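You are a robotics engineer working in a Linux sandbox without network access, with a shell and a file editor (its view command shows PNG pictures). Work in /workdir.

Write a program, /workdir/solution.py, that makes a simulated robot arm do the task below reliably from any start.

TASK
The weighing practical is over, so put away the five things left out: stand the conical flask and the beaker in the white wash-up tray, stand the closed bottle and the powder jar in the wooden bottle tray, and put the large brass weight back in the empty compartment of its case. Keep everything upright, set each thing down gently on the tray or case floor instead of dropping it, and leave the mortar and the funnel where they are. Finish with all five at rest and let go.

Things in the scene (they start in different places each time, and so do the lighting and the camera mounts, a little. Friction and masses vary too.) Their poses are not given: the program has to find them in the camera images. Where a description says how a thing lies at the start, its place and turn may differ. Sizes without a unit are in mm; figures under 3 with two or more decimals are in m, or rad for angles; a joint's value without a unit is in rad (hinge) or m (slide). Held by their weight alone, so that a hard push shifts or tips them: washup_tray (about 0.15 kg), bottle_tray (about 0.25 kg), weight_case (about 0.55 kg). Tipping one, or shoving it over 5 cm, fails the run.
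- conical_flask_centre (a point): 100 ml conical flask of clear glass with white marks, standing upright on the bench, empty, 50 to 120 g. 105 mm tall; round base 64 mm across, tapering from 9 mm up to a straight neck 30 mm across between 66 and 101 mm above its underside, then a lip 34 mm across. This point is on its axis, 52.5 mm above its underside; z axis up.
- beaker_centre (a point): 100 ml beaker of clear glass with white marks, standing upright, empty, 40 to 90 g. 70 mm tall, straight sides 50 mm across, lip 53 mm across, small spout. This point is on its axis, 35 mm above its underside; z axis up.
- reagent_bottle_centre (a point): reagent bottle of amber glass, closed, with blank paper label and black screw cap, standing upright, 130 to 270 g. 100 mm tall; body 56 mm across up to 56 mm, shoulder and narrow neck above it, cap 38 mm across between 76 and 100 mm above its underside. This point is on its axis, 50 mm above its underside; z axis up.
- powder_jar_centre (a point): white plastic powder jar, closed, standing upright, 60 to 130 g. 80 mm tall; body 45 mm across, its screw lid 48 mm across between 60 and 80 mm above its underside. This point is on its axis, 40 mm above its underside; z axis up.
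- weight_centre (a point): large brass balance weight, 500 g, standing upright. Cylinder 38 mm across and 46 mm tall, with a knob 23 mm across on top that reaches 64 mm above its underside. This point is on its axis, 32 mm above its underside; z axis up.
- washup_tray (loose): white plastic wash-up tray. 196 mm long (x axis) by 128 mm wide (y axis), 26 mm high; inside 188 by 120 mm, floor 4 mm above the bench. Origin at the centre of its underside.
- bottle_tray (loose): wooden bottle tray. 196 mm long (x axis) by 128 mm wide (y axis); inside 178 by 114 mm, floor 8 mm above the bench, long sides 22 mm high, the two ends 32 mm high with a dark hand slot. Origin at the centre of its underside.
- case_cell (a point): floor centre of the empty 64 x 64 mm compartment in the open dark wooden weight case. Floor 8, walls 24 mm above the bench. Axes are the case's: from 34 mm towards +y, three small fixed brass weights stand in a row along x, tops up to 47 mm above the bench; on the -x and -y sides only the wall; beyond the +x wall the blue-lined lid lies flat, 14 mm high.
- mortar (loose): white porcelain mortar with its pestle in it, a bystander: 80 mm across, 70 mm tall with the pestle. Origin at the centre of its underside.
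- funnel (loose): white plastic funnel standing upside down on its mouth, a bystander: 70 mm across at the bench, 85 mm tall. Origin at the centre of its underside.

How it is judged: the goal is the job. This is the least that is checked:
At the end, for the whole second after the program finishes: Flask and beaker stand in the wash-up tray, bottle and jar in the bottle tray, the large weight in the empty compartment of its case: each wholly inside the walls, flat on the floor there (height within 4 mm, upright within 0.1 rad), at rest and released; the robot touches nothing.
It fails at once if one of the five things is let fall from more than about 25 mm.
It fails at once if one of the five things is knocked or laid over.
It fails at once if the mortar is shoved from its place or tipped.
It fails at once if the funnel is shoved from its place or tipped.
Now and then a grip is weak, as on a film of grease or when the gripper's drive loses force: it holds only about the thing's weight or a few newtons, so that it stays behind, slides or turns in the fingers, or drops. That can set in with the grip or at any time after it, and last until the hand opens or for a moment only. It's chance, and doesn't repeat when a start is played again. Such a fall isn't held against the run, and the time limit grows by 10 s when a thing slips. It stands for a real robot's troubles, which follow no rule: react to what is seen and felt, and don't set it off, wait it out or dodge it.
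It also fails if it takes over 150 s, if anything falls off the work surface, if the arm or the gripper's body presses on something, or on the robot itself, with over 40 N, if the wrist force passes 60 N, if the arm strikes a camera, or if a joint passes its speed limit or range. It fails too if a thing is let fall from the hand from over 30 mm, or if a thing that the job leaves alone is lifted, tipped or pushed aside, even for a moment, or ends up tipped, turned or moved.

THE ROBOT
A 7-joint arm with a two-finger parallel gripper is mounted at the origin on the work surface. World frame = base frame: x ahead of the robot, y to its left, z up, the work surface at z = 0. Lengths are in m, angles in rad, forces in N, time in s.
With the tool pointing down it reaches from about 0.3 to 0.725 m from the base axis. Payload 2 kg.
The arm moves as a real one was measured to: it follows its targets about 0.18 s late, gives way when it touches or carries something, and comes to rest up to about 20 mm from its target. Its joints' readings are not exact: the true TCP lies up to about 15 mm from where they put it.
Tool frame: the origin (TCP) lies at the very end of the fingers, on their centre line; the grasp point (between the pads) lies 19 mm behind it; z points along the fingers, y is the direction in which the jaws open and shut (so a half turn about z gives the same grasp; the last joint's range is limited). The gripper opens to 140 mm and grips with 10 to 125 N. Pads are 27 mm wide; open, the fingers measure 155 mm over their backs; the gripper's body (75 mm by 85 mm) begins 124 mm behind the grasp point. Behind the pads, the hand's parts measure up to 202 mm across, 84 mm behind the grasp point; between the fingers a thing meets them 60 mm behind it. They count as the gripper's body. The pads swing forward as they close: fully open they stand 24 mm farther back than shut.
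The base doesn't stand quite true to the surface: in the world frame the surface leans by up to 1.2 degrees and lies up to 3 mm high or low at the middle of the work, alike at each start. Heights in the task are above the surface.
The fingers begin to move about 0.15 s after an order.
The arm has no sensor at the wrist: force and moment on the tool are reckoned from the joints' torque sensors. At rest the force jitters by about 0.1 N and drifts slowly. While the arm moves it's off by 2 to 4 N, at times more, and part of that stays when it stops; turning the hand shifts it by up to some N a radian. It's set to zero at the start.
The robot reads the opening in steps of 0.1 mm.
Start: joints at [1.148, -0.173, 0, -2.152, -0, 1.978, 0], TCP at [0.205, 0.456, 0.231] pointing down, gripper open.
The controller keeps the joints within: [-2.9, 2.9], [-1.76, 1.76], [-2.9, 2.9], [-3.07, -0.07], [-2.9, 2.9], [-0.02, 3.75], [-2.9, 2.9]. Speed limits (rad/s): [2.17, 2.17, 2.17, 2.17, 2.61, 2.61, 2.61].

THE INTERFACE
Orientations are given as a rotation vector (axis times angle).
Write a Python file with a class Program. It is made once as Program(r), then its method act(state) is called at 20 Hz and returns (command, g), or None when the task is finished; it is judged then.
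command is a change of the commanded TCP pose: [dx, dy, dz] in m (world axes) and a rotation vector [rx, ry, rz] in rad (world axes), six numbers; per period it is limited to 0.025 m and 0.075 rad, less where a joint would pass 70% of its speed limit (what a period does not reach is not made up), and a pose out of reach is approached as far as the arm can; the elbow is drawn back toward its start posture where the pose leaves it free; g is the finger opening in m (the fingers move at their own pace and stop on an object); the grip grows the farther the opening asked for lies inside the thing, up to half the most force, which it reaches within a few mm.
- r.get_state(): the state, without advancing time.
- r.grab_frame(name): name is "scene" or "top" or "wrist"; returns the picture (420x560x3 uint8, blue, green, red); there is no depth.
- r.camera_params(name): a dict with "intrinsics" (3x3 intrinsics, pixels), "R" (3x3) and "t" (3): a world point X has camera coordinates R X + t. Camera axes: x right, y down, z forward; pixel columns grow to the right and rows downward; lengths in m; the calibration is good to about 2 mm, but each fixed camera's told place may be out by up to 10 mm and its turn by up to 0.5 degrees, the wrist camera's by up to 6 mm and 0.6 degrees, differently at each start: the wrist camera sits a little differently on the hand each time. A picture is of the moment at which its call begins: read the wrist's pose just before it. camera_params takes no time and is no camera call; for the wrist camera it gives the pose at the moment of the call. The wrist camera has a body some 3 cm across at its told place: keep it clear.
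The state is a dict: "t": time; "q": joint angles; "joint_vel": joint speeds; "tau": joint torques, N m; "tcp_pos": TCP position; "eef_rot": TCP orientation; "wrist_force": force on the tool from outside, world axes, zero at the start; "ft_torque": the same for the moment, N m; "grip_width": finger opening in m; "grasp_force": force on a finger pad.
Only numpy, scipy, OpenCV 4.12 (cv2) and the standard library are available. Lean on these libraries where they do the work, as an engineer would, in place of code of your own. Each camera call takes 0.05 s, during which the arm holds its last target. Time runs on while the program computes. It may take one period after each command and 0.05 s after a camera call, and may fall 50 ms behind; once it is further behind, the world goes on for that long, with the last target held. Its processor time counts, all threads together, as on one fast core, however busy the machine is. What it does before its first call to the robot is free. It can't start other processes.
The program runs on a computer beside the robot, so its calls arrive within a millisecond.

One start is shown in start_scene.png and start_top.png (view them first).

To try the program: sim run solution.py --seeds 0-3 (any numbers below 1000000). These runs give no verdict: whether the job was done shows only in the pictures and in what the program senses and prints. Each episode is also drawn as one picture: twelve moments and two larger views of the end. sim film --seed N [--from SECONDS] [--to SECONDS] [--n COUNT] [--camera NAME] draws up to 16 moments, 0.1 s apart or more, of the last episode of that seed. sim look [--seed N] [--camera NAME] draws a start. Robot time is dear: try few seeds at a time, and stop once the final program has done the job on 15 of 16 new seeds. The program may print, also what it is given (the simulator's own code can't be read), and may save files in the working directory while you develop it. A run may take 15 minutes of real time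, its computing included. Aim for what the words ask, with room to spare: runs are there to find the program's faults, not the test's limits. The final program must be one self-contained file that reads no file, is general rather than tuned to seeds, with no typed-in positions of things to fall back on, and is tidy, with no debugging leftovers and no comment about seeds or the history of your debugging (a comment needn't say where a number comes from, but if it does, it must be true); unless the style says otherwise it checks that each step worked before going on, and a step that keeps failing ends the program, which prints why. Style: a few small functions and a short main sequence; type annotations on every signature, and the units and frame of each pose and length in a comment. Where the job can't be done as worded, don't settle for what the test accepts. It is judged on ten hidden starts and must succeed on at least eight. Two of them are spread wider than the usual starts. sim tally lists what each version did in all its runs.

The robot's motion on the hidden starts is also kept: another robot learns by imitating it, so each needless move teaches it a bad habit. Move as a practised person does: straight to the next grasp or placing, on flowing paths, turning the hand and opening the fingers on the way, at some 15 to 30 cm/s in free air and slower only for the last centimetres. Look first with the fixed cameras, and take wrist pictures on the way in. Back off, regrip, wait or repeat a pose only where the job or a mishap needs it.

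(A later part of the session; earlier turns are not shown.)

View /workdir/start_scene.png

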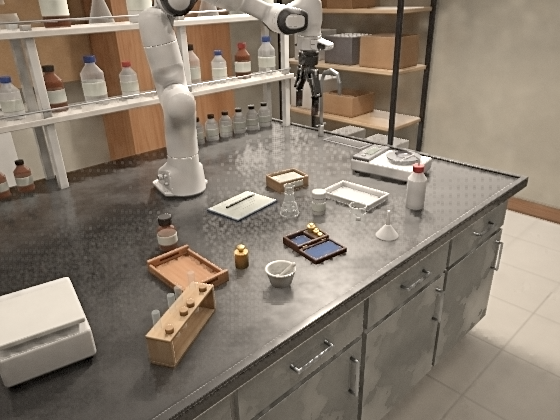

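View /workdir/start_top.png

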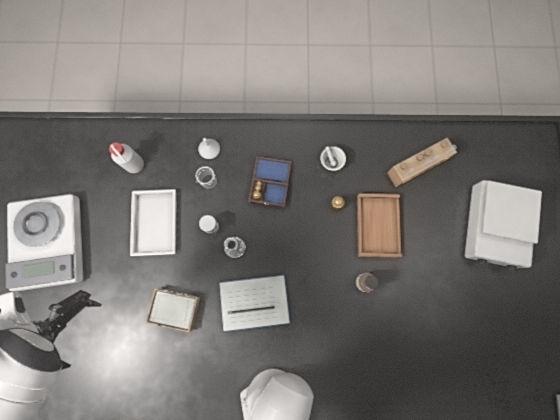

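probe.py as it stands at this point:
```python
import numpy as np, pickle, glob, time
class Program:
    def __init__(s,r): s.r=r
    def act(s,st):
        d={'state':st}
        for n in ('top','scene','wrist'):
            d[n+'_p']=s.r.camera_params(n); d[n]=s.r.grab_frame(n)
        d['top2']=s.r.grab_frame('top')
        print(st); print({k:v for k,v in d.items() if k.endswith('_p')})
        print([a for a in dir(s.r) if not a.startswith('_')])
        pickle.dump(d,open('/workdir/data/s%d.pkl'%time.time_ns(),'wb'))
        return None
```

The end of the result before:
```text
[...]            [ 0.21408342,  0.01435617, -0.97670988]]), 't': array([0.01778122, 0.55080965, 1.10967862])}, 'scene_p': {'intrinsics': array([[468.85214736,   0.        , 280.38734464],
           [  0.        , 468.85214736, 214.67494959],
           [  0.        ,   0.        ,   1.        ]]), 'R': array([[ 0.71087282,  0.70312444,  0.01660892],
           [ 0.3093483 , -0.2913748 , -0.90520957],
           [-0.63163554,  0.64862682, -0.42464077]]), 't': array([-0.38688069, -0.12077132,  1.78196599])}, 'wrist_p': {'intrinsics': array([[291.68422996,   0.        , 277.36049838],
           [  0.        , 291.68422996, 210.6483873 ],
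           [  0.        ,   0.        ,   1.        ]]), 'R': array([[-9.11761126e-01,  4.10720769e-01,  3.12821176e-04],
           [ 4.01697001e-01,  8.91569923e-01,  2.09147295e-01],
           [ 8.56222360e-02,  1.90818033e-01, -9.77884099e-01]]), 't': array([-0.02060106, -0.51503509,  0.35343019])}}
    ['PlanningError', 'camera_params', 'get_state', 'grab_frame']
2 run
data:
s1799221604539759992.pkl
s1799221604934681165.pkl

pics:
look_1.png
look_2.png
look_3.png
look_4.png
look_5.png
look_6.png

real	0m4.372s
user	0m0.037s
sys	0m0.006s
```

```bash
cd /workdir; sed -i '/print/d' probe.py; sim run probe.py --seeds 2-23 | tail -3; python3 - <<'E'
import glob,os,pickle,cv2,numpy as np
for i,f in enumerate(sorted(glob.glob('data/s1*.pkl'))): os.rename(f,'data/start%d.pkl'%i)
ims=[]
for i in range(24):
    d=pickle.load(open('data/start%d.pkl'%i,'rb'))
    ims.append(d['top'][90:360])
    if i<6:
        for n in('top','scene','wrist'):
            p=d[n+'_p'];print(i,n,(-p['R'].T@p['t']).round(3),end=' ')
        print(np.std(d['top'].astype(float)-d['top2']))
cv2.imwrite('m.png',np.vstack([np.hstack(ims[i:i+3]) for i in range(0,12,3)]))
cv2.imwrite('m2.png',np.vstack([np.hstack(ims[i:i+3]) for i in range(12,24,3)]))
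d=pickle.load(open('data/start0.pkl','rb'))
cv2.imwrite('m3.png',np.vstack([cv2.resize(d['top'][120:300,90:470],None,fx=4,fy=4,interpolation=cv2.INTER_CUBIC),cv2.resize(d['scene'][150:350,70:450],None,fx=4,fy=4,interpolation=cv2.INTER_CUBIC)]))
E
```

View /workdir/m.png

View /workdir/m2.png

View /workdir/m3.png

```text
seed 23: ran (1.5 s)
  peaks (forces smoothed over 0.04 s; joint_speed as a share of its limit): {'wrist_N': 0.04, 'joint_speed': 0.0}
22 run
0 top [ 0.323 -0.034  1.184] 0 scene [ 1.434 -0.899  0.696] 0 wrist [0.158 0.4   0.453] 2.6651125451884443
1 top [ 0.301 -0.022  1.202] 1 scene [ 1.438 -0.919  0.654] 1 wrist [0.158 0.4   0.453] 2.7515390492781515
2 top [ 0.328 -0.024  1.211] 2 scene [ 1.452 -0.904  0.68 ] 2 wrist [0.158 0.4   0.453] 2.831546261746496
3 top [ 0.316 -0.007  1.212] 3 scene [ 1.451 -0.89   0.678] 3 wrist [0.158 0.4   0.453] 2.6576606953142137
4 top [ 0.313 -0.012  1.192] 4 scene [ 1.442 -0.909  0.68 ] 4 wrist [0.158 0.4   0.453] 2.723169869029541
5 top [ 0.303 -0.036  1.203] 5 scene [ 1.449 -0.88   0.683] 5 wrist [0.158 0.4   0.453] 2.848010467736489
```

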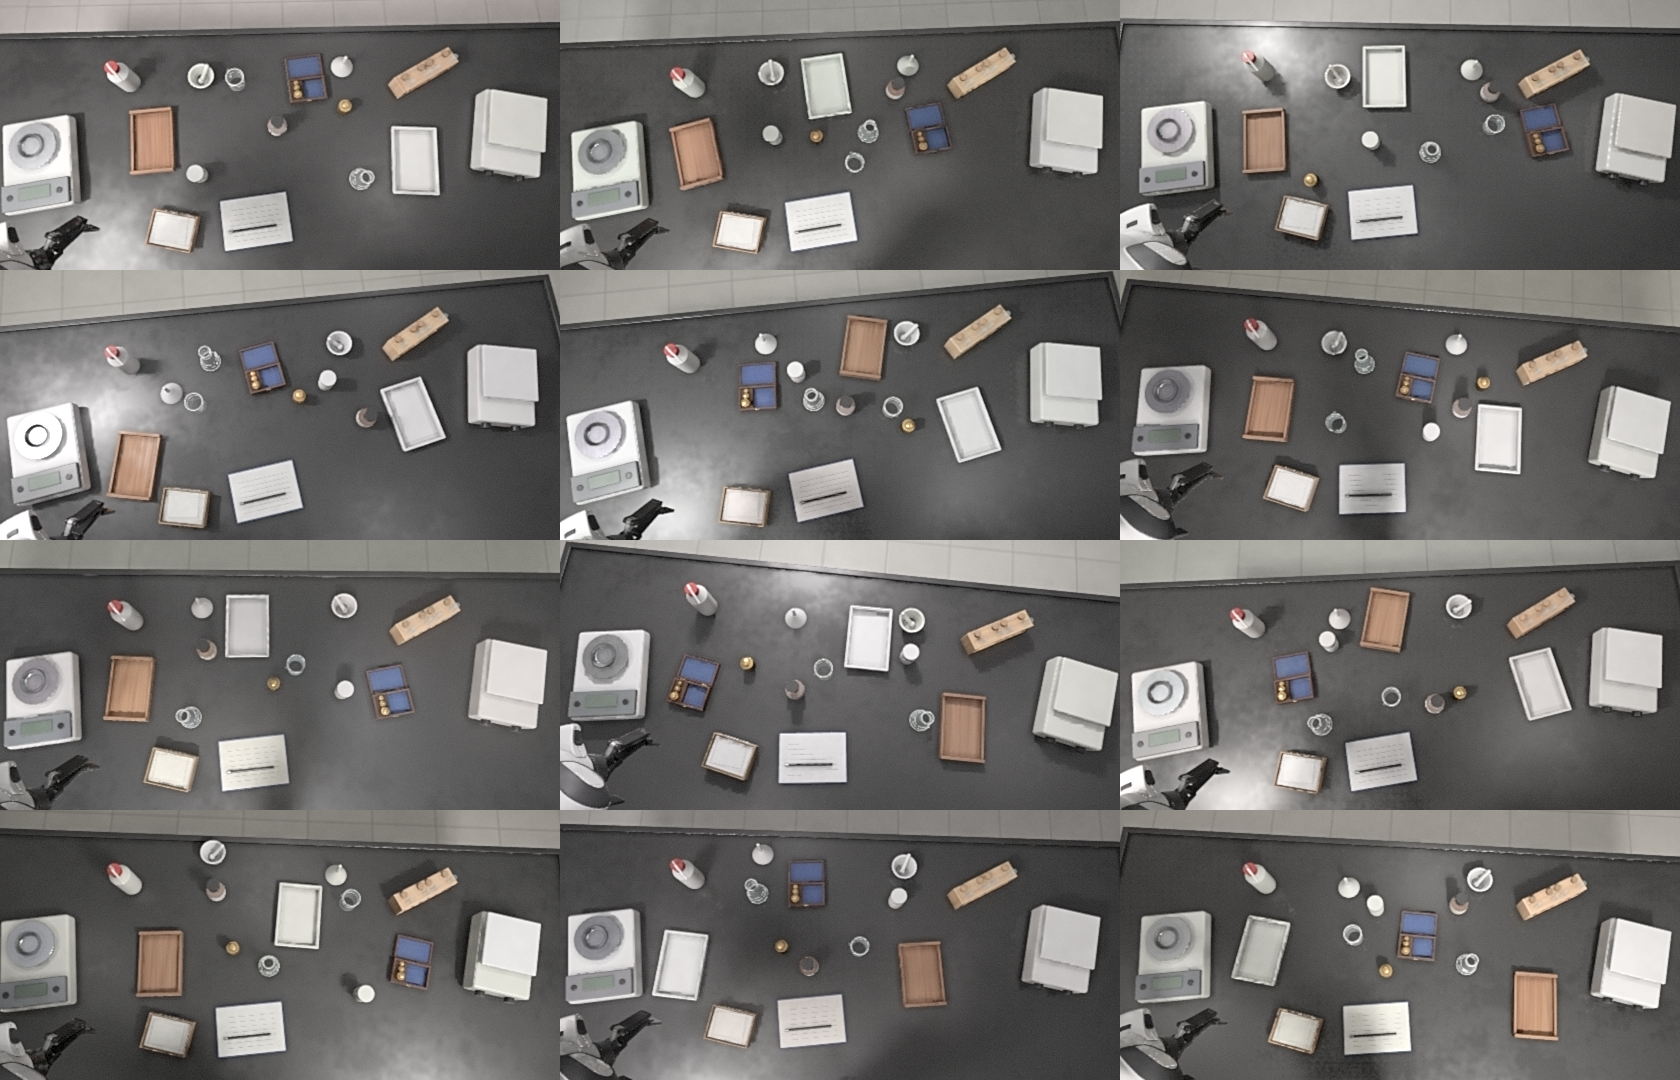

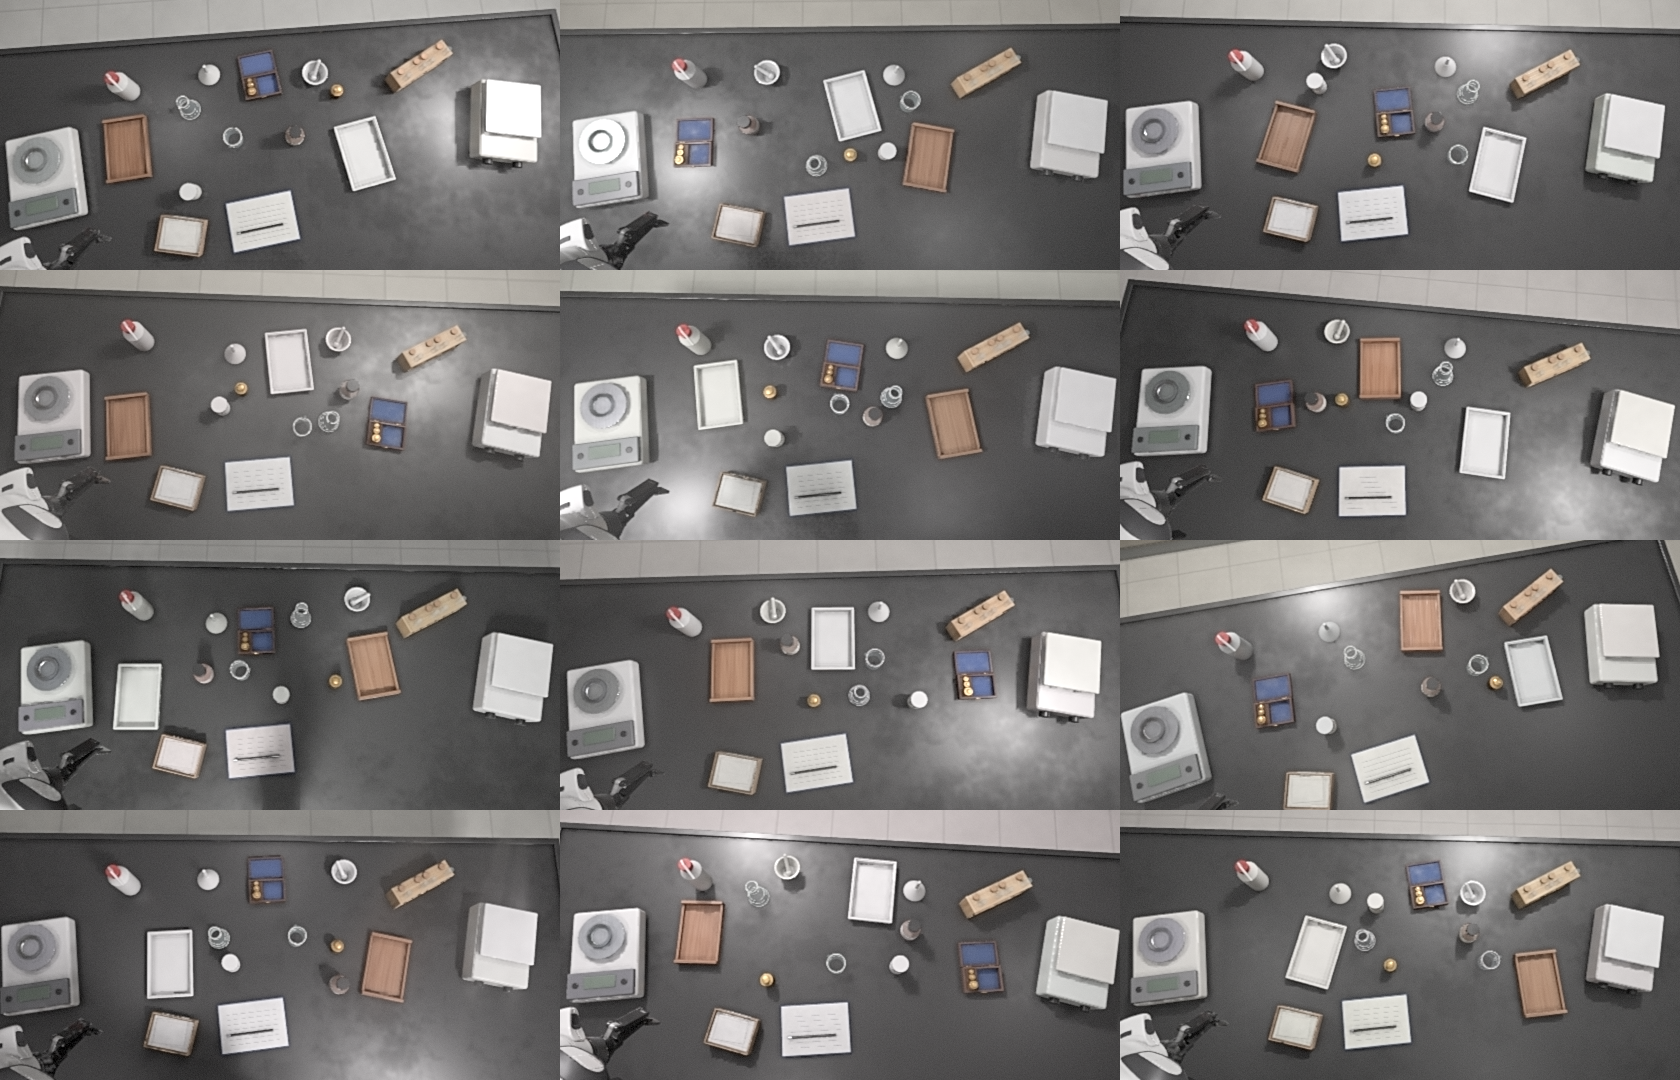

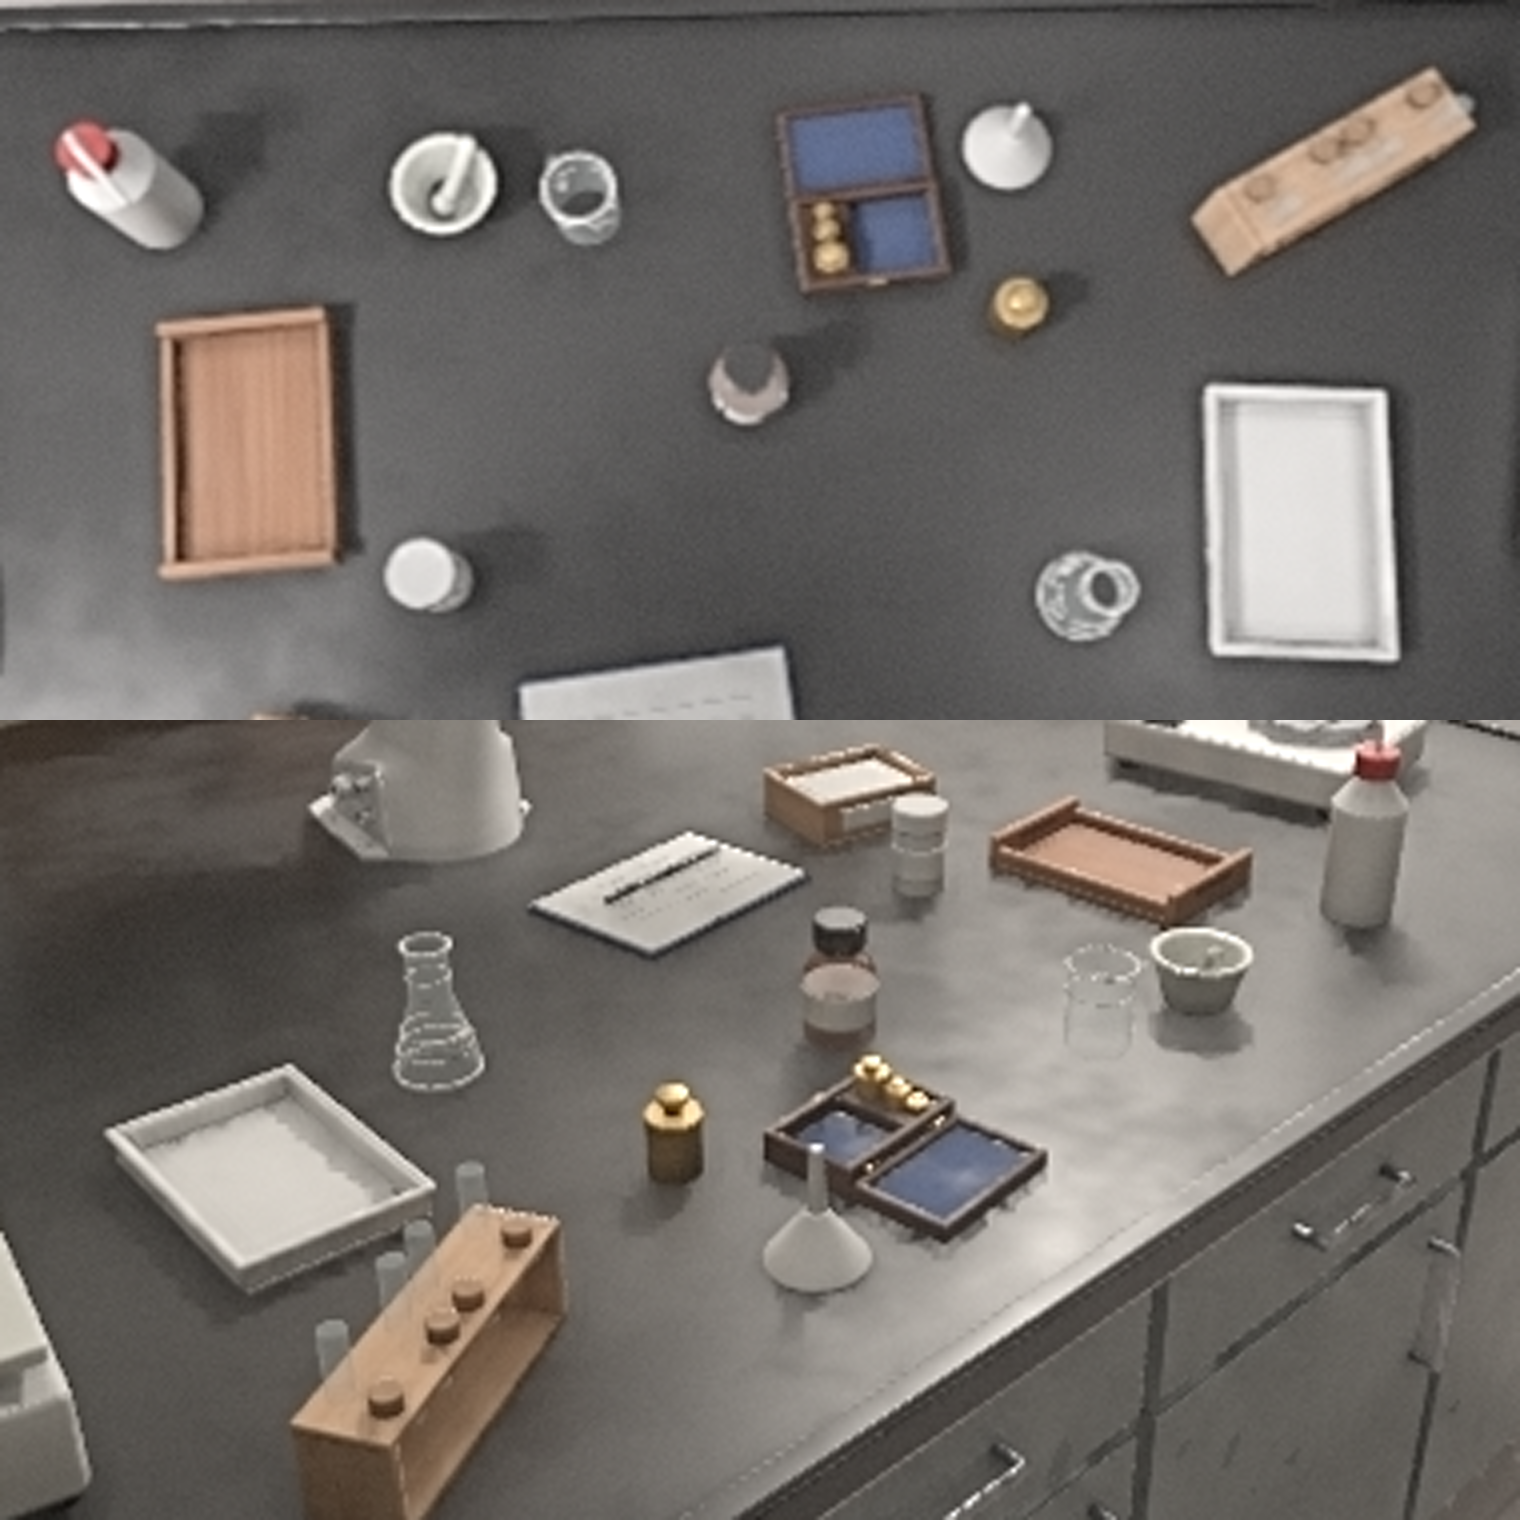

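```bash
cd /workdir; cat > probe2.py <<'E'
import numpy as np, pickle, time
from scipy.spatial.transform import Rotation as Ro
def bp(p,u,v,z):
    c=-p['R'].T@p['t']; d=p['R'].T@np.linalg.solve(p['intrinsics'],[u,v,1]); return c+d*(z-c[2])/d[2]
class Program:
    def __init__(s,r): s.r=r; s.gen=s.main(); s.log=[]; s.fr=[]
    def act(s,st):
        s.st=st; 
        o=next(s.gen,None)
        if o is None: pickle.dump((s.log,s.fr),open('/workdir/data/p2.pkl','wb'))
        else: s.log.append((st,s.p.copy(),s.R.as_rotvec(),o[1]))
        return o
    def snap(s,tag):
        st=s.r.get_state(); p=s.r.camera_params('wrist'); s.fr.append((tag,st,p,s.r.grab_frame('wrist')))
    def go(s,p,yaw,T,g,hold=12):
        p0=s.p.copy(); R0=s.R; R1=Ro.from_euler('z',yaw)*Ro.from_euler('x',np.pi); w=(R1*R0.inv()).as_rotvec(); n=int(T*20)
        for i in range(1,n+1+hold):
            a=min(i/n,1); a=a*a*(3-2*a)
            pn=p0+a*(p-p0); Rn=Ro.from_rotvec(a*w)*R0
            c=np.r_[pn-s.p,(Rn*s.R.inv()).as_rotvec()]; s.p=pn; s.R=Rn
            if i==int(n*.7): s.snap('mov')
            yield c,g
        s.snap('rest')
    def main(s):
        s.p=s.st['tcp_pos'].copy(); s.R=Ro.from_rotvec(s.st['eef_rot'])
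        P=s.r.camera_params('top')
        for (u,v,z,g,h) in [(152,231,.01,.14,.16),(196,264,.08,.085,.14),(235,167,.07,.085,.14),(277,212,.1,.07,.15),(313,179,.01,.04,.14),(345,196,.05,.07,.14),(366,267,.1,.06,.15),(415,250,.01,0.0,.16)]:
            q=bp(P,u,v,z); print(q); q[2]=h
            yield from s.go(q,0,max(1,np.linalg.norm(q-s.p)/.17) if u!=152 else 2,g)
E
sim run probe2.py --seeds 0; python3 - <<'E'
import pickle,cv2,numpy as np
from scipy.spatial.transform import Rotation as Ro
log,fr=pickle.load(open('data/p2.pkl','rb'))
ims=[f[3] for f in fr if f[0]=='rest']+[fr[8][3]]
cv2.imwrite('m.png',np.vstack([np.hstack(ims[i:i+3]) for i in range(0,9,3)]))
np.set_printoptions(precision=1,suppress=True,linewidth=200)
for st,p,r,g in log[::3]:
    print('%.2f'%st['t'],p*1e3,(st['tcp_pos']-p)*1e3,(Ro.from_rotvec(st['eef_rot'])*Ro.from_rotvec(r).inv()).as_rotvec()*1e3,st['wrist_force'],g,st['grip_width'])
np.set_printoptions(precision=5)
for f in fr[:3]:
    st,p=f[1],f[2];R=Ro.from_rotvec(st['eef_rot']).as_matrix()
    print(R.T@(-p['R'].T@p['t']-st['tcp_pos']),(p['R']@R).ravel())
E
```

View /workdir/m.png

```text
seed 0: ran (17.3 s)
  peaks (forces smoothed over 0.04 s; joint_speed as a share of its limit): {'wrist_N': 1.33, 'joint_speed': 0.42}
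  printed:
    [0.51663527 0.38366291 0.01      ]
    [0.404817   0.22711247 0.08      ]
    [0.69769308 0.11489835 0.07      ]
    [ 0.54658807 -0.01098086  0.1       ]
    [ 0.66940299 -0.12706575  0.01      ]
    [ 0.60038945 -0.21924232  0.05      ]
    [ 0.38094199 -0.25718493  0.1       ]
    [ 0.43297095 -0.4293447   0.01      ]
seed 0 drawn, picture: /workdir/pics/film_25_0.png
1 run
0.00 [205.5 455.2 228.9] [-0.6  0.1  0.1] [-0.   0.   2.1] [0. 0. 0.] 0.14 0.140046
0.15 [213.6 453.4 227.1] [-8.7  2.   1.9] [-0.1  0.1 32.1] [-0.   0.1 -0.1] 0.14 0.140046
0.30 [230.2 449.5 223.4] [-23.5   4.9   5.3] [-0.6  0.9 86.5] [-1.5 -0.5  0.3] 0.14 0.140046
0.45 [253.6 444.2 218.2] [-37.5   5.5   8.2] [ -3.8   4.6 133.4] [-1.6 -0.6  0. ] 0.14 0.140046
0.60 [282.3 437.6 211.9] [-47.6   5.2   9.7] [ -3.7   7.9 168.6] [-0.8 -0.2 -1.1] 0.14 0.140046
0.75 [314.6 430.1 204.7] [-54.8   4.9  10.1] [ -1.6   9.8 194.2] [ 0.3  0.7 -0.9] 0.14 0.140046
0.90 [349.1 422.2 197.1] [-59.4   5.1  10.9] [ -0.   10.  210.7] [ 1.1  0.  -0.3] 0.14 0.140046
1.05 [384.1 414.2 189.3] [-61.2   4.8  11.6] [ -0.1   8.3 218.5] [ 2.1 -0.5 -0.7] 0.14 0.140046
1.20 [418.  406.3 181.8] [-60.    3.6  11.6] [ -3.2   5.  217.6] [ 3.3 -0.5 -0.8] 0.14 0.140046
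1.35 [449.3 399.1 174.9] [-56.    1.1  11. ] [ -9.4   0.4 207.9] [ 2.8 -2.8  0.1] 0.14 0.140046
1.55 [476.4 392.9 168.9] [-42.7  -3.7   7.5] [-18.1  -3.2 169.8] [ 3.7 -2.9 -0.6] 0.14 0.140046
1.70 [497.7 388.  164.2] [-40.9  -2.8   6.9] [-18.1  -4.2 155. ] [ 3.5 -3.  -1. ] 0.14 0.140046
1.85 [511.6 384.8 161.1] [-30.9  -3.8   5.1] [-16.1  -7.3 119. ] [ 5.4 -3.9 -0.9] 0.14 0.140046
2.00 [516.6 383.7 160. ] [-15.7  -6.3   1.2] [-14.7 -10.4  70.1] [ 5.7 -3.6 -1.5] 0.14 0.140046
2.15 [516.6 383.7 160. ] [-3.  -8.2 -2.5] [-14.8 -13.4  31.3] [ 5.  -3.7 -2.6] 0.14 0.140046
2.30 [516.6 383.7 160. ] [ 1.4 -7.9 -3.7] [-15.4 -15.7  18.6] [ 3.9 -3.6 -1.9] 0.14 0.140046
2.45 [516.6 383.7 160. ] [ 1.5 -6.3 -3.1] [-13.6 -16.5  15.5] [ 4.  -4.1 -2. ] 0.14 0.140046
2.60 [516.6 383.7 160. ] [ 1.1 -4.8 -2.8] [-11.2 -15.7  14.5] [ 4.7 -4.5 -2.1] 0.14 0.140046
2.80 [511.  375.7 159. ] [ 6.5  3.6 -2. ] [ -8.6 -13.7  13.3] [ 5.  -4.7 -2.1] 0.085 0.140046
2.95 [496.2 355.1 156.3] [21.3 23.5  0.2] [ -7.8 -12.1  11.9] [ 5.5 -3.8 -1.6] 0.085 0.117708
3.10 [475.8 326.5 152.7] [35.9 43.  -0.3] [-13.3   0.4   4.6] [ 7.4 -2.5 -1.7] 0.085 0.085374
3.25 [453.1 294.7 148.6] [44.7 54.3 -1.2] [-15.1  12.5  -9.8] [ 6.8 -4.1 -0.3] 0.085 0.084966
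3.40 [431.6 264.6 144.8] [46.8 54.9 -0.2] [-16.7  17.7 -17.5] [ 4.9 -4.3 -0.5] 0.085 0.084966
3.60 [414.6 240.8 141.7] [34.  39.3  1. ] [-14.9  22.2 -20. ] [ 4.5 -4.6 -1.5] 0.085 0.084966
3.75 [405.5 228.1 140.1] [23.8 29.2  0.5] [-13.9  23.2 -18.7] [ 5.  -4.1 -2.4] 0.085 0.084966
3.90 [404.8 227.1 140. ] [ 8.4 10.9 -2.1] [-12.5  24.6 -18.2] [ 4.9 -5.9 -1.2] 0.085 0.084966
4.05 [404.8 227.1 140. ] [-0.1  2.  -2.5] [ -7.6  23.5 -18.3] [ 4.4 -4.3 -0.9] 0.085 0.084966
4.20 [404.8 227.1 140. ] [-2.1  1.1 -2.1] [ -5.1  21.2 -17.2] [ 5.  -3.8 -0.5] 0.085 0.084966
4.35 [404.8 227.1 140. ] [-2.2  1.7 -2.1] [ -5.6  19.8 -15.4] [ 5.3 -4.2 -1. ] 0.085 0.084966
4.55 [407.4 226.1 140. ] [-4.7  2.6 -2. ] [ -6.7  18.7 -15.1] [ 5.2 -4.1 -0.8] 0.085 0.084966
4.70 [420.2 221.2 140. ] [-16.8   6.9  -1.9] [ -6.9  17.8 -14.8] [ 4.5 -3.6 -0.8] 0.085 0.084966
4.85 [441.8 213.  140. ] [-34.6  11.8  -1.5] [ -4.5  13.9 -13.3] [ 3.7 -4.1 -1.3] 0.085 0.084966
5.00 [470.1 202.1 140. ] [-51.3  15.1   0.2] [ -2.5   7.9 -11.4] [ 2.4 -4.3 -1.7] 0.085 0.084966
5.15 [503.2 189.4 140. ] [-61.1  17.6   2.3] [-2.2 -0.9 -9.6] [ 2.4 -5.1 -0.6] 0.085 0.084966
5.30 [539.1 175.7 140. ] [-64.3  17.7   3.1] [ -5.7 -11.9  -7.8] [ 4.5 -4.3 -0.9] 0.085 0.084966
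5.45 [575.6 161.7 140. ] [-63.3  17.7   2.6] [ -7.1 -23.9  -7.6] [ 4.1 -5.4  0. ] 0.085 0.084966
5.60 [610.7 148.2 140. ] [-61.4  17.    1.6] [ -7.7 -28.   -8.4] [ 3.7 -4.5 -0.5] 0.085 0.084966
5.80 [642.5 136.1 140. ] [-46.1  10.5   1.2] [-10.2 -26.5  -9.5] [ 5.1 -4.5 -0.6] 0.085 0.084966
5.95 [668.8 126.  140. ] [-45.4   9.5  -0.4] [-13.3 -24.  -10.4] [ 5.2 -5.4 -1.3] 0.085 0.084966
6.10 [687.6 118.7 140. ] [-39.2   6.9  -0.3] [-16.5 -22.1 -10.3] [ 4.5 -3.1 -1.6] 0.085 0.084966
6.25 [697.  115.2 140. ] [-25.1   0.4   0. ] [-20.2 -21.6 -11.2] [ 5.2 -5.1 -1.1] 0.085 0.084966
6.40 [697.7 114.9 140. ] [-9.  -6.  -1.3] [-22.7 -20.6 -11.5] [ 5.8 -5.1 -0.5] 0.085 0.084966
6.55 [697.7 114.9 140. ] [-1.1 -7.  -3.4] [-21.8 -19.3 -11.7] [ 4.9 -5.2 -0.1] 0.085 0.084966
6.70 [697.7 114.9 140. ] [ 0.5 -4.5 -3.9] [-18.1 -18.1  -9.5] [ 5.  -4.6 -0.3] 0.085 0.084966
6.85 [697.7 114.9 140. ] [ 0.7 -2.3 -3.1] [-13.9 -17.7  -7.6] [ 4.7 -4.7 -0.7] 0.085 0.084966
7.05 [694.5 112.2 140.2] [ 4.   1.7 -3.1] [ -8.6 -17.1  -7.3] [ 4.4 -4.9 -0.7] 0.07 0.084966
7.20 [679.4  99.6 141.2] [19.1 14.1 -4.3] [ -6.1 -16.5  -8.2] [ 4.6 -3.9 -0.9] 0.07 0.075072
7.35 [655.6  79.8 142.8] [40.1 29.1 -7.3] [ -5.5 -10.9 -12.4] [ 6.4 -3.4 -0.5] 0.07 0.06997199999999999
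7.50 [627.1  56.1 144.7] [ 53.4  38.1 -10.8] [ -4.7   5.9 -15.8] [ 7.5 -3.6 -0.9] 0.07 0.06997199999999999
7.65 [597.9  31.8 146.6] [ 60.5  39.6 -10.4] [ -3.4  11.7 -18. ] [ 7.4 -3.9 -1.3] 0.07 0.06997199999999999
7.85 [572.1  10.2 148.3] [47.7 27.9 -6.4] [ -0.1  16.2 -19. ] [ 6.3 -5.2 -0.4] 0.07 0.06997199999999999
8.00 [553.6  -5.1 149.5] [40.1 25.6 -4.2] [  3.3  17.8 -18.9] [ 5.6 -4.8 -0.1] 0.07 0.06997199999999999
8.15 [546.6 -11.  150. ] [24.5 16.7 -3.7] [  3.8  19.3 -17.3] [ 5.7 -4.3 -0.4] 0.07 0.06997199999999999
8.30 [546.6 -11.  150. ] [ 7.9  5.7 -3.1] [  5.7  19.7 -17.3] [ 4.5 -5.5  0.1] 0.07 0.06997199999999999
8.45 [546.6 -11.  150. ] [ 1.2  2.8 -2.2] [  7.8  17.7 -17.4] [ 4.7 -5.3  0.7] 0.07 0.06997199999999999
8.60 [546.6 -11.  150. ] [ 0.2  2.9 -2.5] [  8.2  16.7 -17.2] [ 5.4 -5.4  0.3] 0.07 0.06997199999999999
8.75 [546.6 -11.  150. ] [ 0.1  3.4 -2.8] [  8.2  16.6 -16.3] [ 5.2 -5.4  0.1] 0.07 0.06997199999999999
8.95 [554.  -18.  149.4] [-7.3 10.9 -2.3] [  8.3  16.5 -15.3] [ 5.  -5.3  0.4] 0.04 0.06997199999999999
9.10 [573.1 -36.1 147.8] [-25.6  27.   -0.5] [  8.4  14.2 -15.2] [ 4.4 -4.4 -0.2] 0.04 0.047634
9.25 [598.8 -60.3 145.7] [-45.5  40.7   3. ] [  7.2   7.6 -13. ] [ 2.9 -4.   0.6] 0.04 0.039984
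9.40 [626.2 -86.2 143.5] [-52.7  44.8   6.8] [  0.7  -6.8 -10.9] [ 3.7 -4.1 -0.5] 0.04 0.039984
9.60 [ 650.2 -108.9  141.6] [-38.9  29.3   5.8] [-14.6 -21.3  -9.1] [ 4.8 -6.   0.5] 0.04 0.039984
9.75 [ 666.  -123.8  140.3] [-33.3  22.2   1.7] [-19.1 -18.2  -9.9] [ 4.5 -6.4 -0.8] 0.04 0.039984
9.90 [ 669.4 -127.1  140. ] [-18.3   8.6  -0.8] [-21.  -15.1  -9.6] [ 4.8 -5.6  0.8] 0.04 0.039984
10.05 [ 669.4 -127.1  140. ] [-5.9 -3.1 -2.7] [-23.5 -13.7 -10.4] [ 4.2 -5.8  0.2] 0.04 0.039984
10.20 [ 669.4 -127.1  140. ] [-1.6 -5.9 -4.1] [-25.  -12.  -10.4] [ 4.6 -5.3  0.3] 0.04 0.039984
10.35 [ 669.4 -127.1  140. ] [-0.6 -3.8 -3.6] [-23.3 -11.8  -7.6] [ 4.8 -5.7  0.4] 0.04 0.039984
10.50 [ 668.9 -127.7  140. ] [ 0.5 -1.7 -3. ] [-20.8 -12.6  -6.1] [ 4.9 -5.2  0.4] 0.07 0.039984
10.70 [ 662.2 -136.7  140. ] [ 7.3  7.3 -3.1] [-18.  -13.   -6.7] [ 5.1 -5.2  0.4] 0.07 0.039984
10.85 [ 650. -153.  140.] [18.9 20.4 -3.1] [-17.  -13.   -9.3] [ 5.1 -3.5  0.8] 0.07 0.069666
11.00 [ 634.9 -173.2  140. ] [29.9 28.1 -4.2] [-16.6 -10.1 -10.2] [ 6.6 -3.2 -0.9] 0.07 0.06997199999999999
11.15 [ 619.8 -193.3  140. ] [32.5 28.6 -6.5] [-13.3  -0.  -11.4] [ 5.1 -4.6 -1.6] 0.07 0.06997199999999999
11.35 [ 607.6 -209.7  140. ] [22.2 17.6 -5.9] [ -6.5  12.  -13.6] [ 3.5 -4.9 -1.8] 0.07 0.06997199999999999
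11.50 [ 600.9 -218.6  140. ] [16.3 13.3 -4.1] [ -2.9  14.8 -13.4] [ 4.8 -4.4 -1.6] 0.07 0.06997199999999999
11.65 [ 600.4 -219.2  140. ] [ 7.1  3.9 -3.6] [ -0.7  15.1 -12.8] [ 4.9 -4.4 -0.3] 0.07 0.06997199999999999
11.80 [ 600.4 -219.2  140. ] [ 1.8 -1.3 -3.6] [  0.4  15.3 -13.6] [ 6.  -4.7 -0.7] 0.07 0.06997199999999999
11.95 [ 600.4 -219.2  140. ] [ 1.  -1.1 -3.8] [  0.8  15.1 -13.4] [ 6.6 -4.6 -1.1] 0.07 0.06997199999999999
12.10 [ 600.4 -219.2  140. ] [ 1.2 -0.4 -4. ] [  1.1  15.  -12.2] [ 6.2 -5.1 -1.1] 0.07 0.06997199999999999
12.30 [ 596.7 -219.9  140.2] [ 5.3  1.3 -4.3] [  2.2  14.5 -10.8] [ 5.7 -4.7 -1.1] 0.06 0.06997199999999999
12.45 [ 579.2 -222.9  141. ] [22.4  4.4 -5.3] [  3.2  14.  -11.4] [ 6.3 -4.6 -0.8] 0.06 0.061302
12.60 [ 550.8 -227.8  142.3] [44.1  7.4 -7.4] [  5.   14.  -13.8] [ 8.1 -3.8 -0.6] 0.06 0.059976
12.75 [ 515.8 -233.9  143.9] [60.9  9.  -9.2] [  9.3  14.7 -15.4] [ 7.  -3.8 -0.3] 0.06 0.059976
12.90 [ 478.  -240.4  145.6] [69.4  8.6 -9. ] [ 12.6  16.2 -16.3] [ 6.8 -5.2 -0.6] 0.06 0.059976
13.05 [ 441.6 -246.7  147.2] [69.3  7.6 -7.5] [ 14.5  18.2 -16.8] [ 7.1 -5.4 -0.3] 0.06 0.059976
13.25 [ 410.6 -252.1  148.6] [49.8  4.7 -4.8] [ 16.7  19.2 -18.1] [ 4.2 -6.  -1.3] 0.06 0.059976
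13.40 [ 389.  -255.8  149.6] [42.8  6.  -3.8] [ 17.7  18.3 -17.1] [ 3.8 -4.9 -0.3] 0.06 0.059976
13.55 [ 380.9 -257.2  150. ] [25.   4.7 -3.5] [ 18.6  18.9 -16.2] [ 4.3 -4.  -0.8] 0.06 0.059976
13.70 [ 380.9 -257.2  150. ] [ 7.2  3.1 -2.5] [ 19.7  16.  -16.6] [ 4.8 -6.  -0.9] 0.06 0.059976
13.85 [ 380.9 -257.2  150. ] [ 1.5  4.  -1.5] [ 20.   11.5 -16.2] [ 5.8 -5.5 -0.7] 0.06 0.059976
14.00 [ 380.9 -257.2  150. ] [ 1.1  4.4 -1.7] [ 19.6  10.2 -15.5] [ 5.8 -5.1 -0.5] 0.06 0.059976
14.15 [ 380.9 -257.2  150. ] [ 1.1  4.5 -1.8] [ 19.3  10.2 -14.8] [ 5.7 -4.9 -0.5] 0.06 0.059976
14.35 [ 383.8 -266.7  150.6] [-1.9 13.8 -2.3] [ 18.   10.7 -14.1] [ 5.7 -5.  -0.4] 0.0 0.059976
14.50 [ 391.3 -291.3  152. ] [-9.4 36.2 -3.5] [ 16.    8.2 -12.9] [ 5.6 -4.  -0.5] 0.0 0.037638
14.65 [ 401.4 -324.9  153.9] [-18.9  58.4  -3. ] [ 10.6   2.1 -10.3] [ 4.5 -3.4 -1.9] 0.0 0.001326
14.80 [ 412.5 -361.6  156.1] [-23.1  67.8  -0.2] [-1.6 -6.3 -7.9] [ 4.9 -3.6 -0.6] 0.0 0.0
15.00 [ 422.7 -395.2  158. ] [-18.7  48.9   1.5] [-21.9 -14.2  -7. ] [ 4.5 -4.9 -0.3] 0.0 0.0
15.15 [ 430.1 -419.8  159.4] [-17.4  42.5  -1.8] [-24.6 -10.9  -8.2] [ 3.1 -4.9 -0.4] 0.0 0.0
15.30 [ 433.  -429.3  160. ] [-11.7  26.2  -2.4] [-23.9  -7.5  -7.7] [ 5.3 -5.7 -0.2] 0.0 0.0
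15.45 [ 433.  -429.3  160. ] [-5.6  6.  -2.2] [-24.   -4.7  -8.4] [ 4.9 -5.5 -0.7] 0.0 0.0
15.60 [ 433.  -429.3  160. ] [-3.4 -2.1 -3.5] [-24.   -0.7  -9. ] [ 4.7 -6.2 -0.8] 0.0 0.0
15.75 [ 433.  -429.3  160. ] [-2.4 -2.4 -3.8] [-22.9   0.8  -7.9] [ 5.2 -5.2 -1. ] 0.0 0.0
15.90 [ 433.  -429.3  160. ] [-1.4 -1.5 -3.5] [-21.8  -0.   -6.2] [ 4.8 -5.1 -1.1] 0.0 0.0
[-0.0706  -0.02026 -0.22404] [ 0.00045 -1.      -0.00031  0.97695  0.00051 -0.21349  0.21349 -0.00021  0.97695]
[-0.07059 -0.02026 -0.22403] [ 0.00047 -1.      -0.00031  0.97695  0.00052 -0.21349  0.21349 -0.0002   0.97695]
[-0.07059 -0.02027 -0.22404] [ 0.00045 -1.      -0.00031  0.97694  0.0005  -0.2135   0.2135  -0.00021  0.97694]
```

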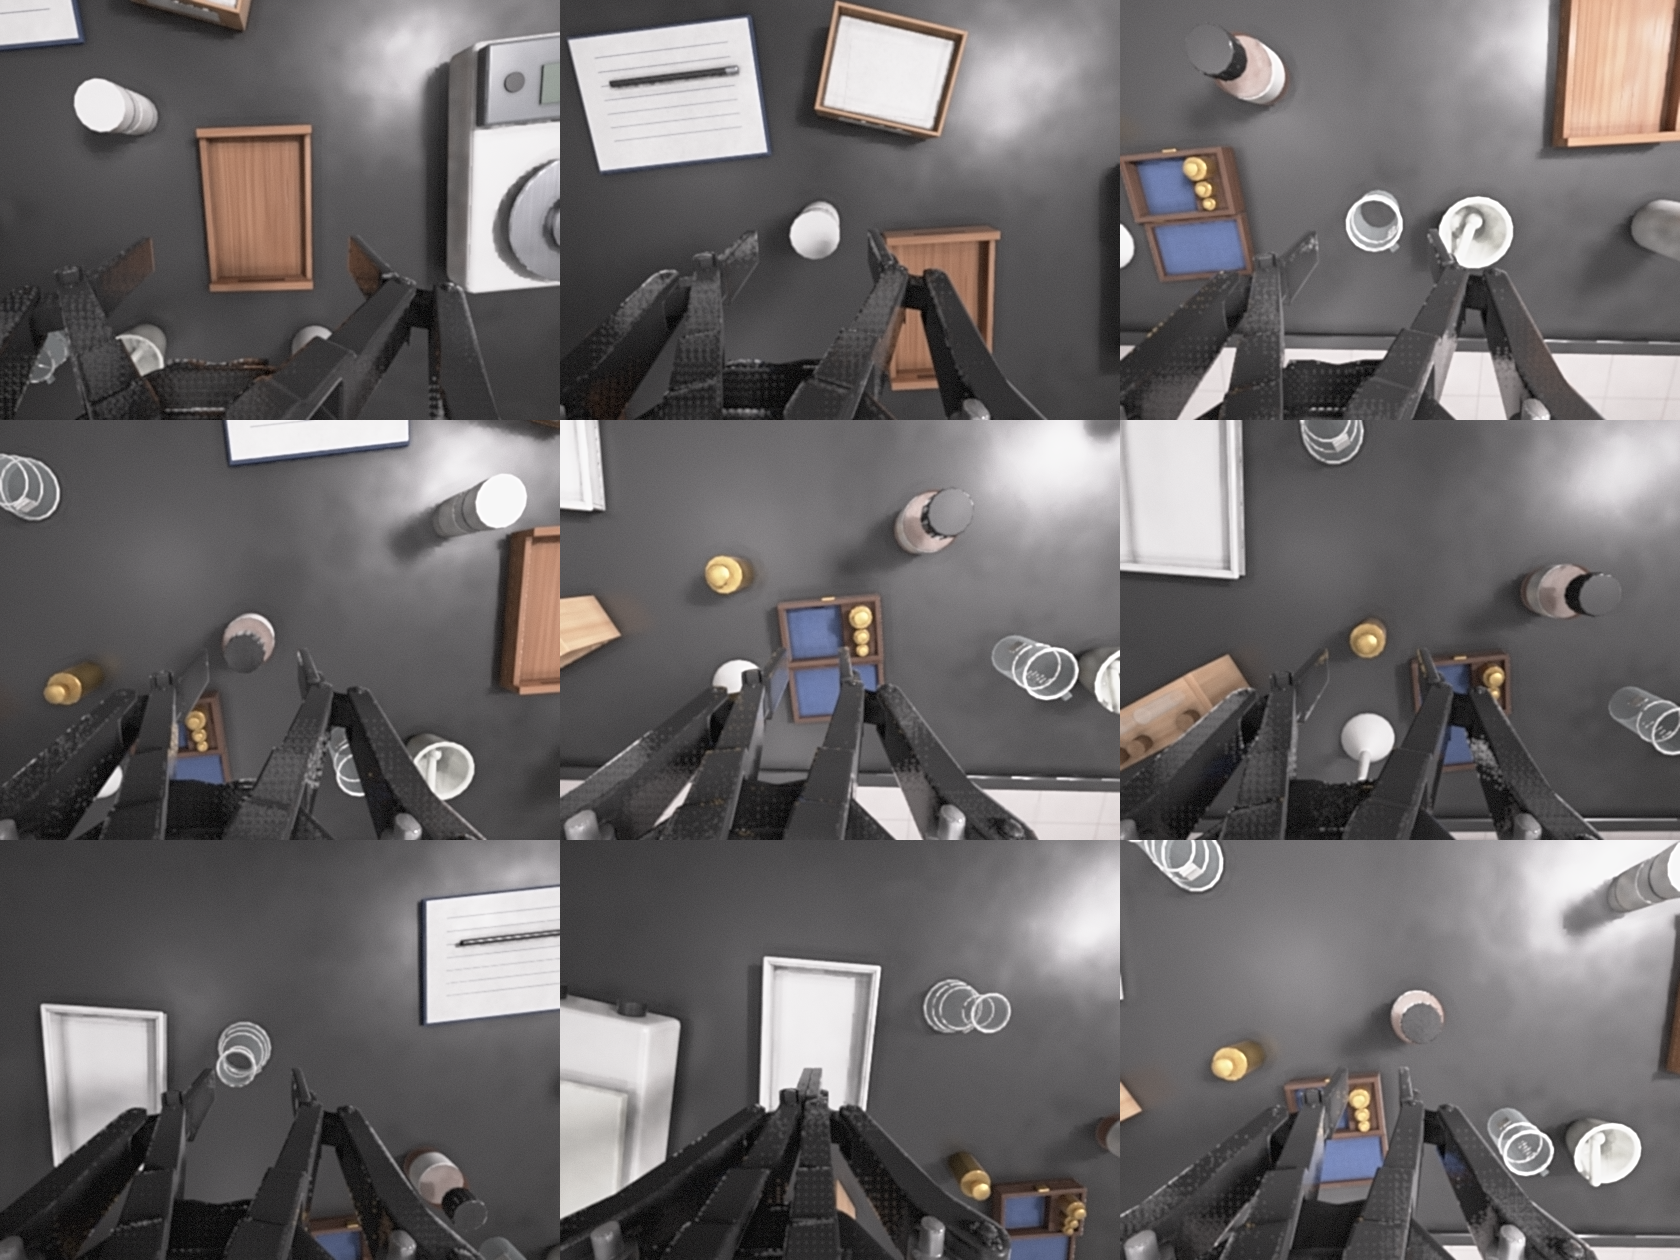

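```bash
cd /workdir; python3 - <<'E'
import pickle,cv2,numpy as np
log,fr=pickle.load(open('data/p2.pkl','rb'))
R=[f for f in fr if f[0]=='rest']
def crop(im,u,v,h=50,s=4): return cv2.resize(cv2.getRectSubPix(im,(2*h,2*h),(u,v)),(400,400),interpolation=cv2.INTER_CUBIC)
ims=[crop(R[1][3],255,230),crop(R[2][3],255,220),crop(R[3][3],248,220),crop(R[5][3],248,220),crop(R[6][3],243,215),crop(R[4][3],272,235,75),crop(R[2][3],68,212,75),crop(R[4][3],475,245),crop(R[4][3],372,100),crop(R[7][3],405,165),crop(R[3][3],480,85),crop(R[3][3],72,265)]
cv2.imwrite('m.png',np.vstack([np.hstack(ims[i:i+4]) for i in range(0,12,4)]))
ims=[pickle.load(open('data/start%d.pkl'%i,'rb'))['wrist'][210:330,40:440] for i in range(24)]
cv2.imwrite('m2.png',np.vstack([np.hstack(ims[i:i+4]) for i in range(0,24,4)]))
E
```

View /workdir/m.png

View /workdir/m2.png

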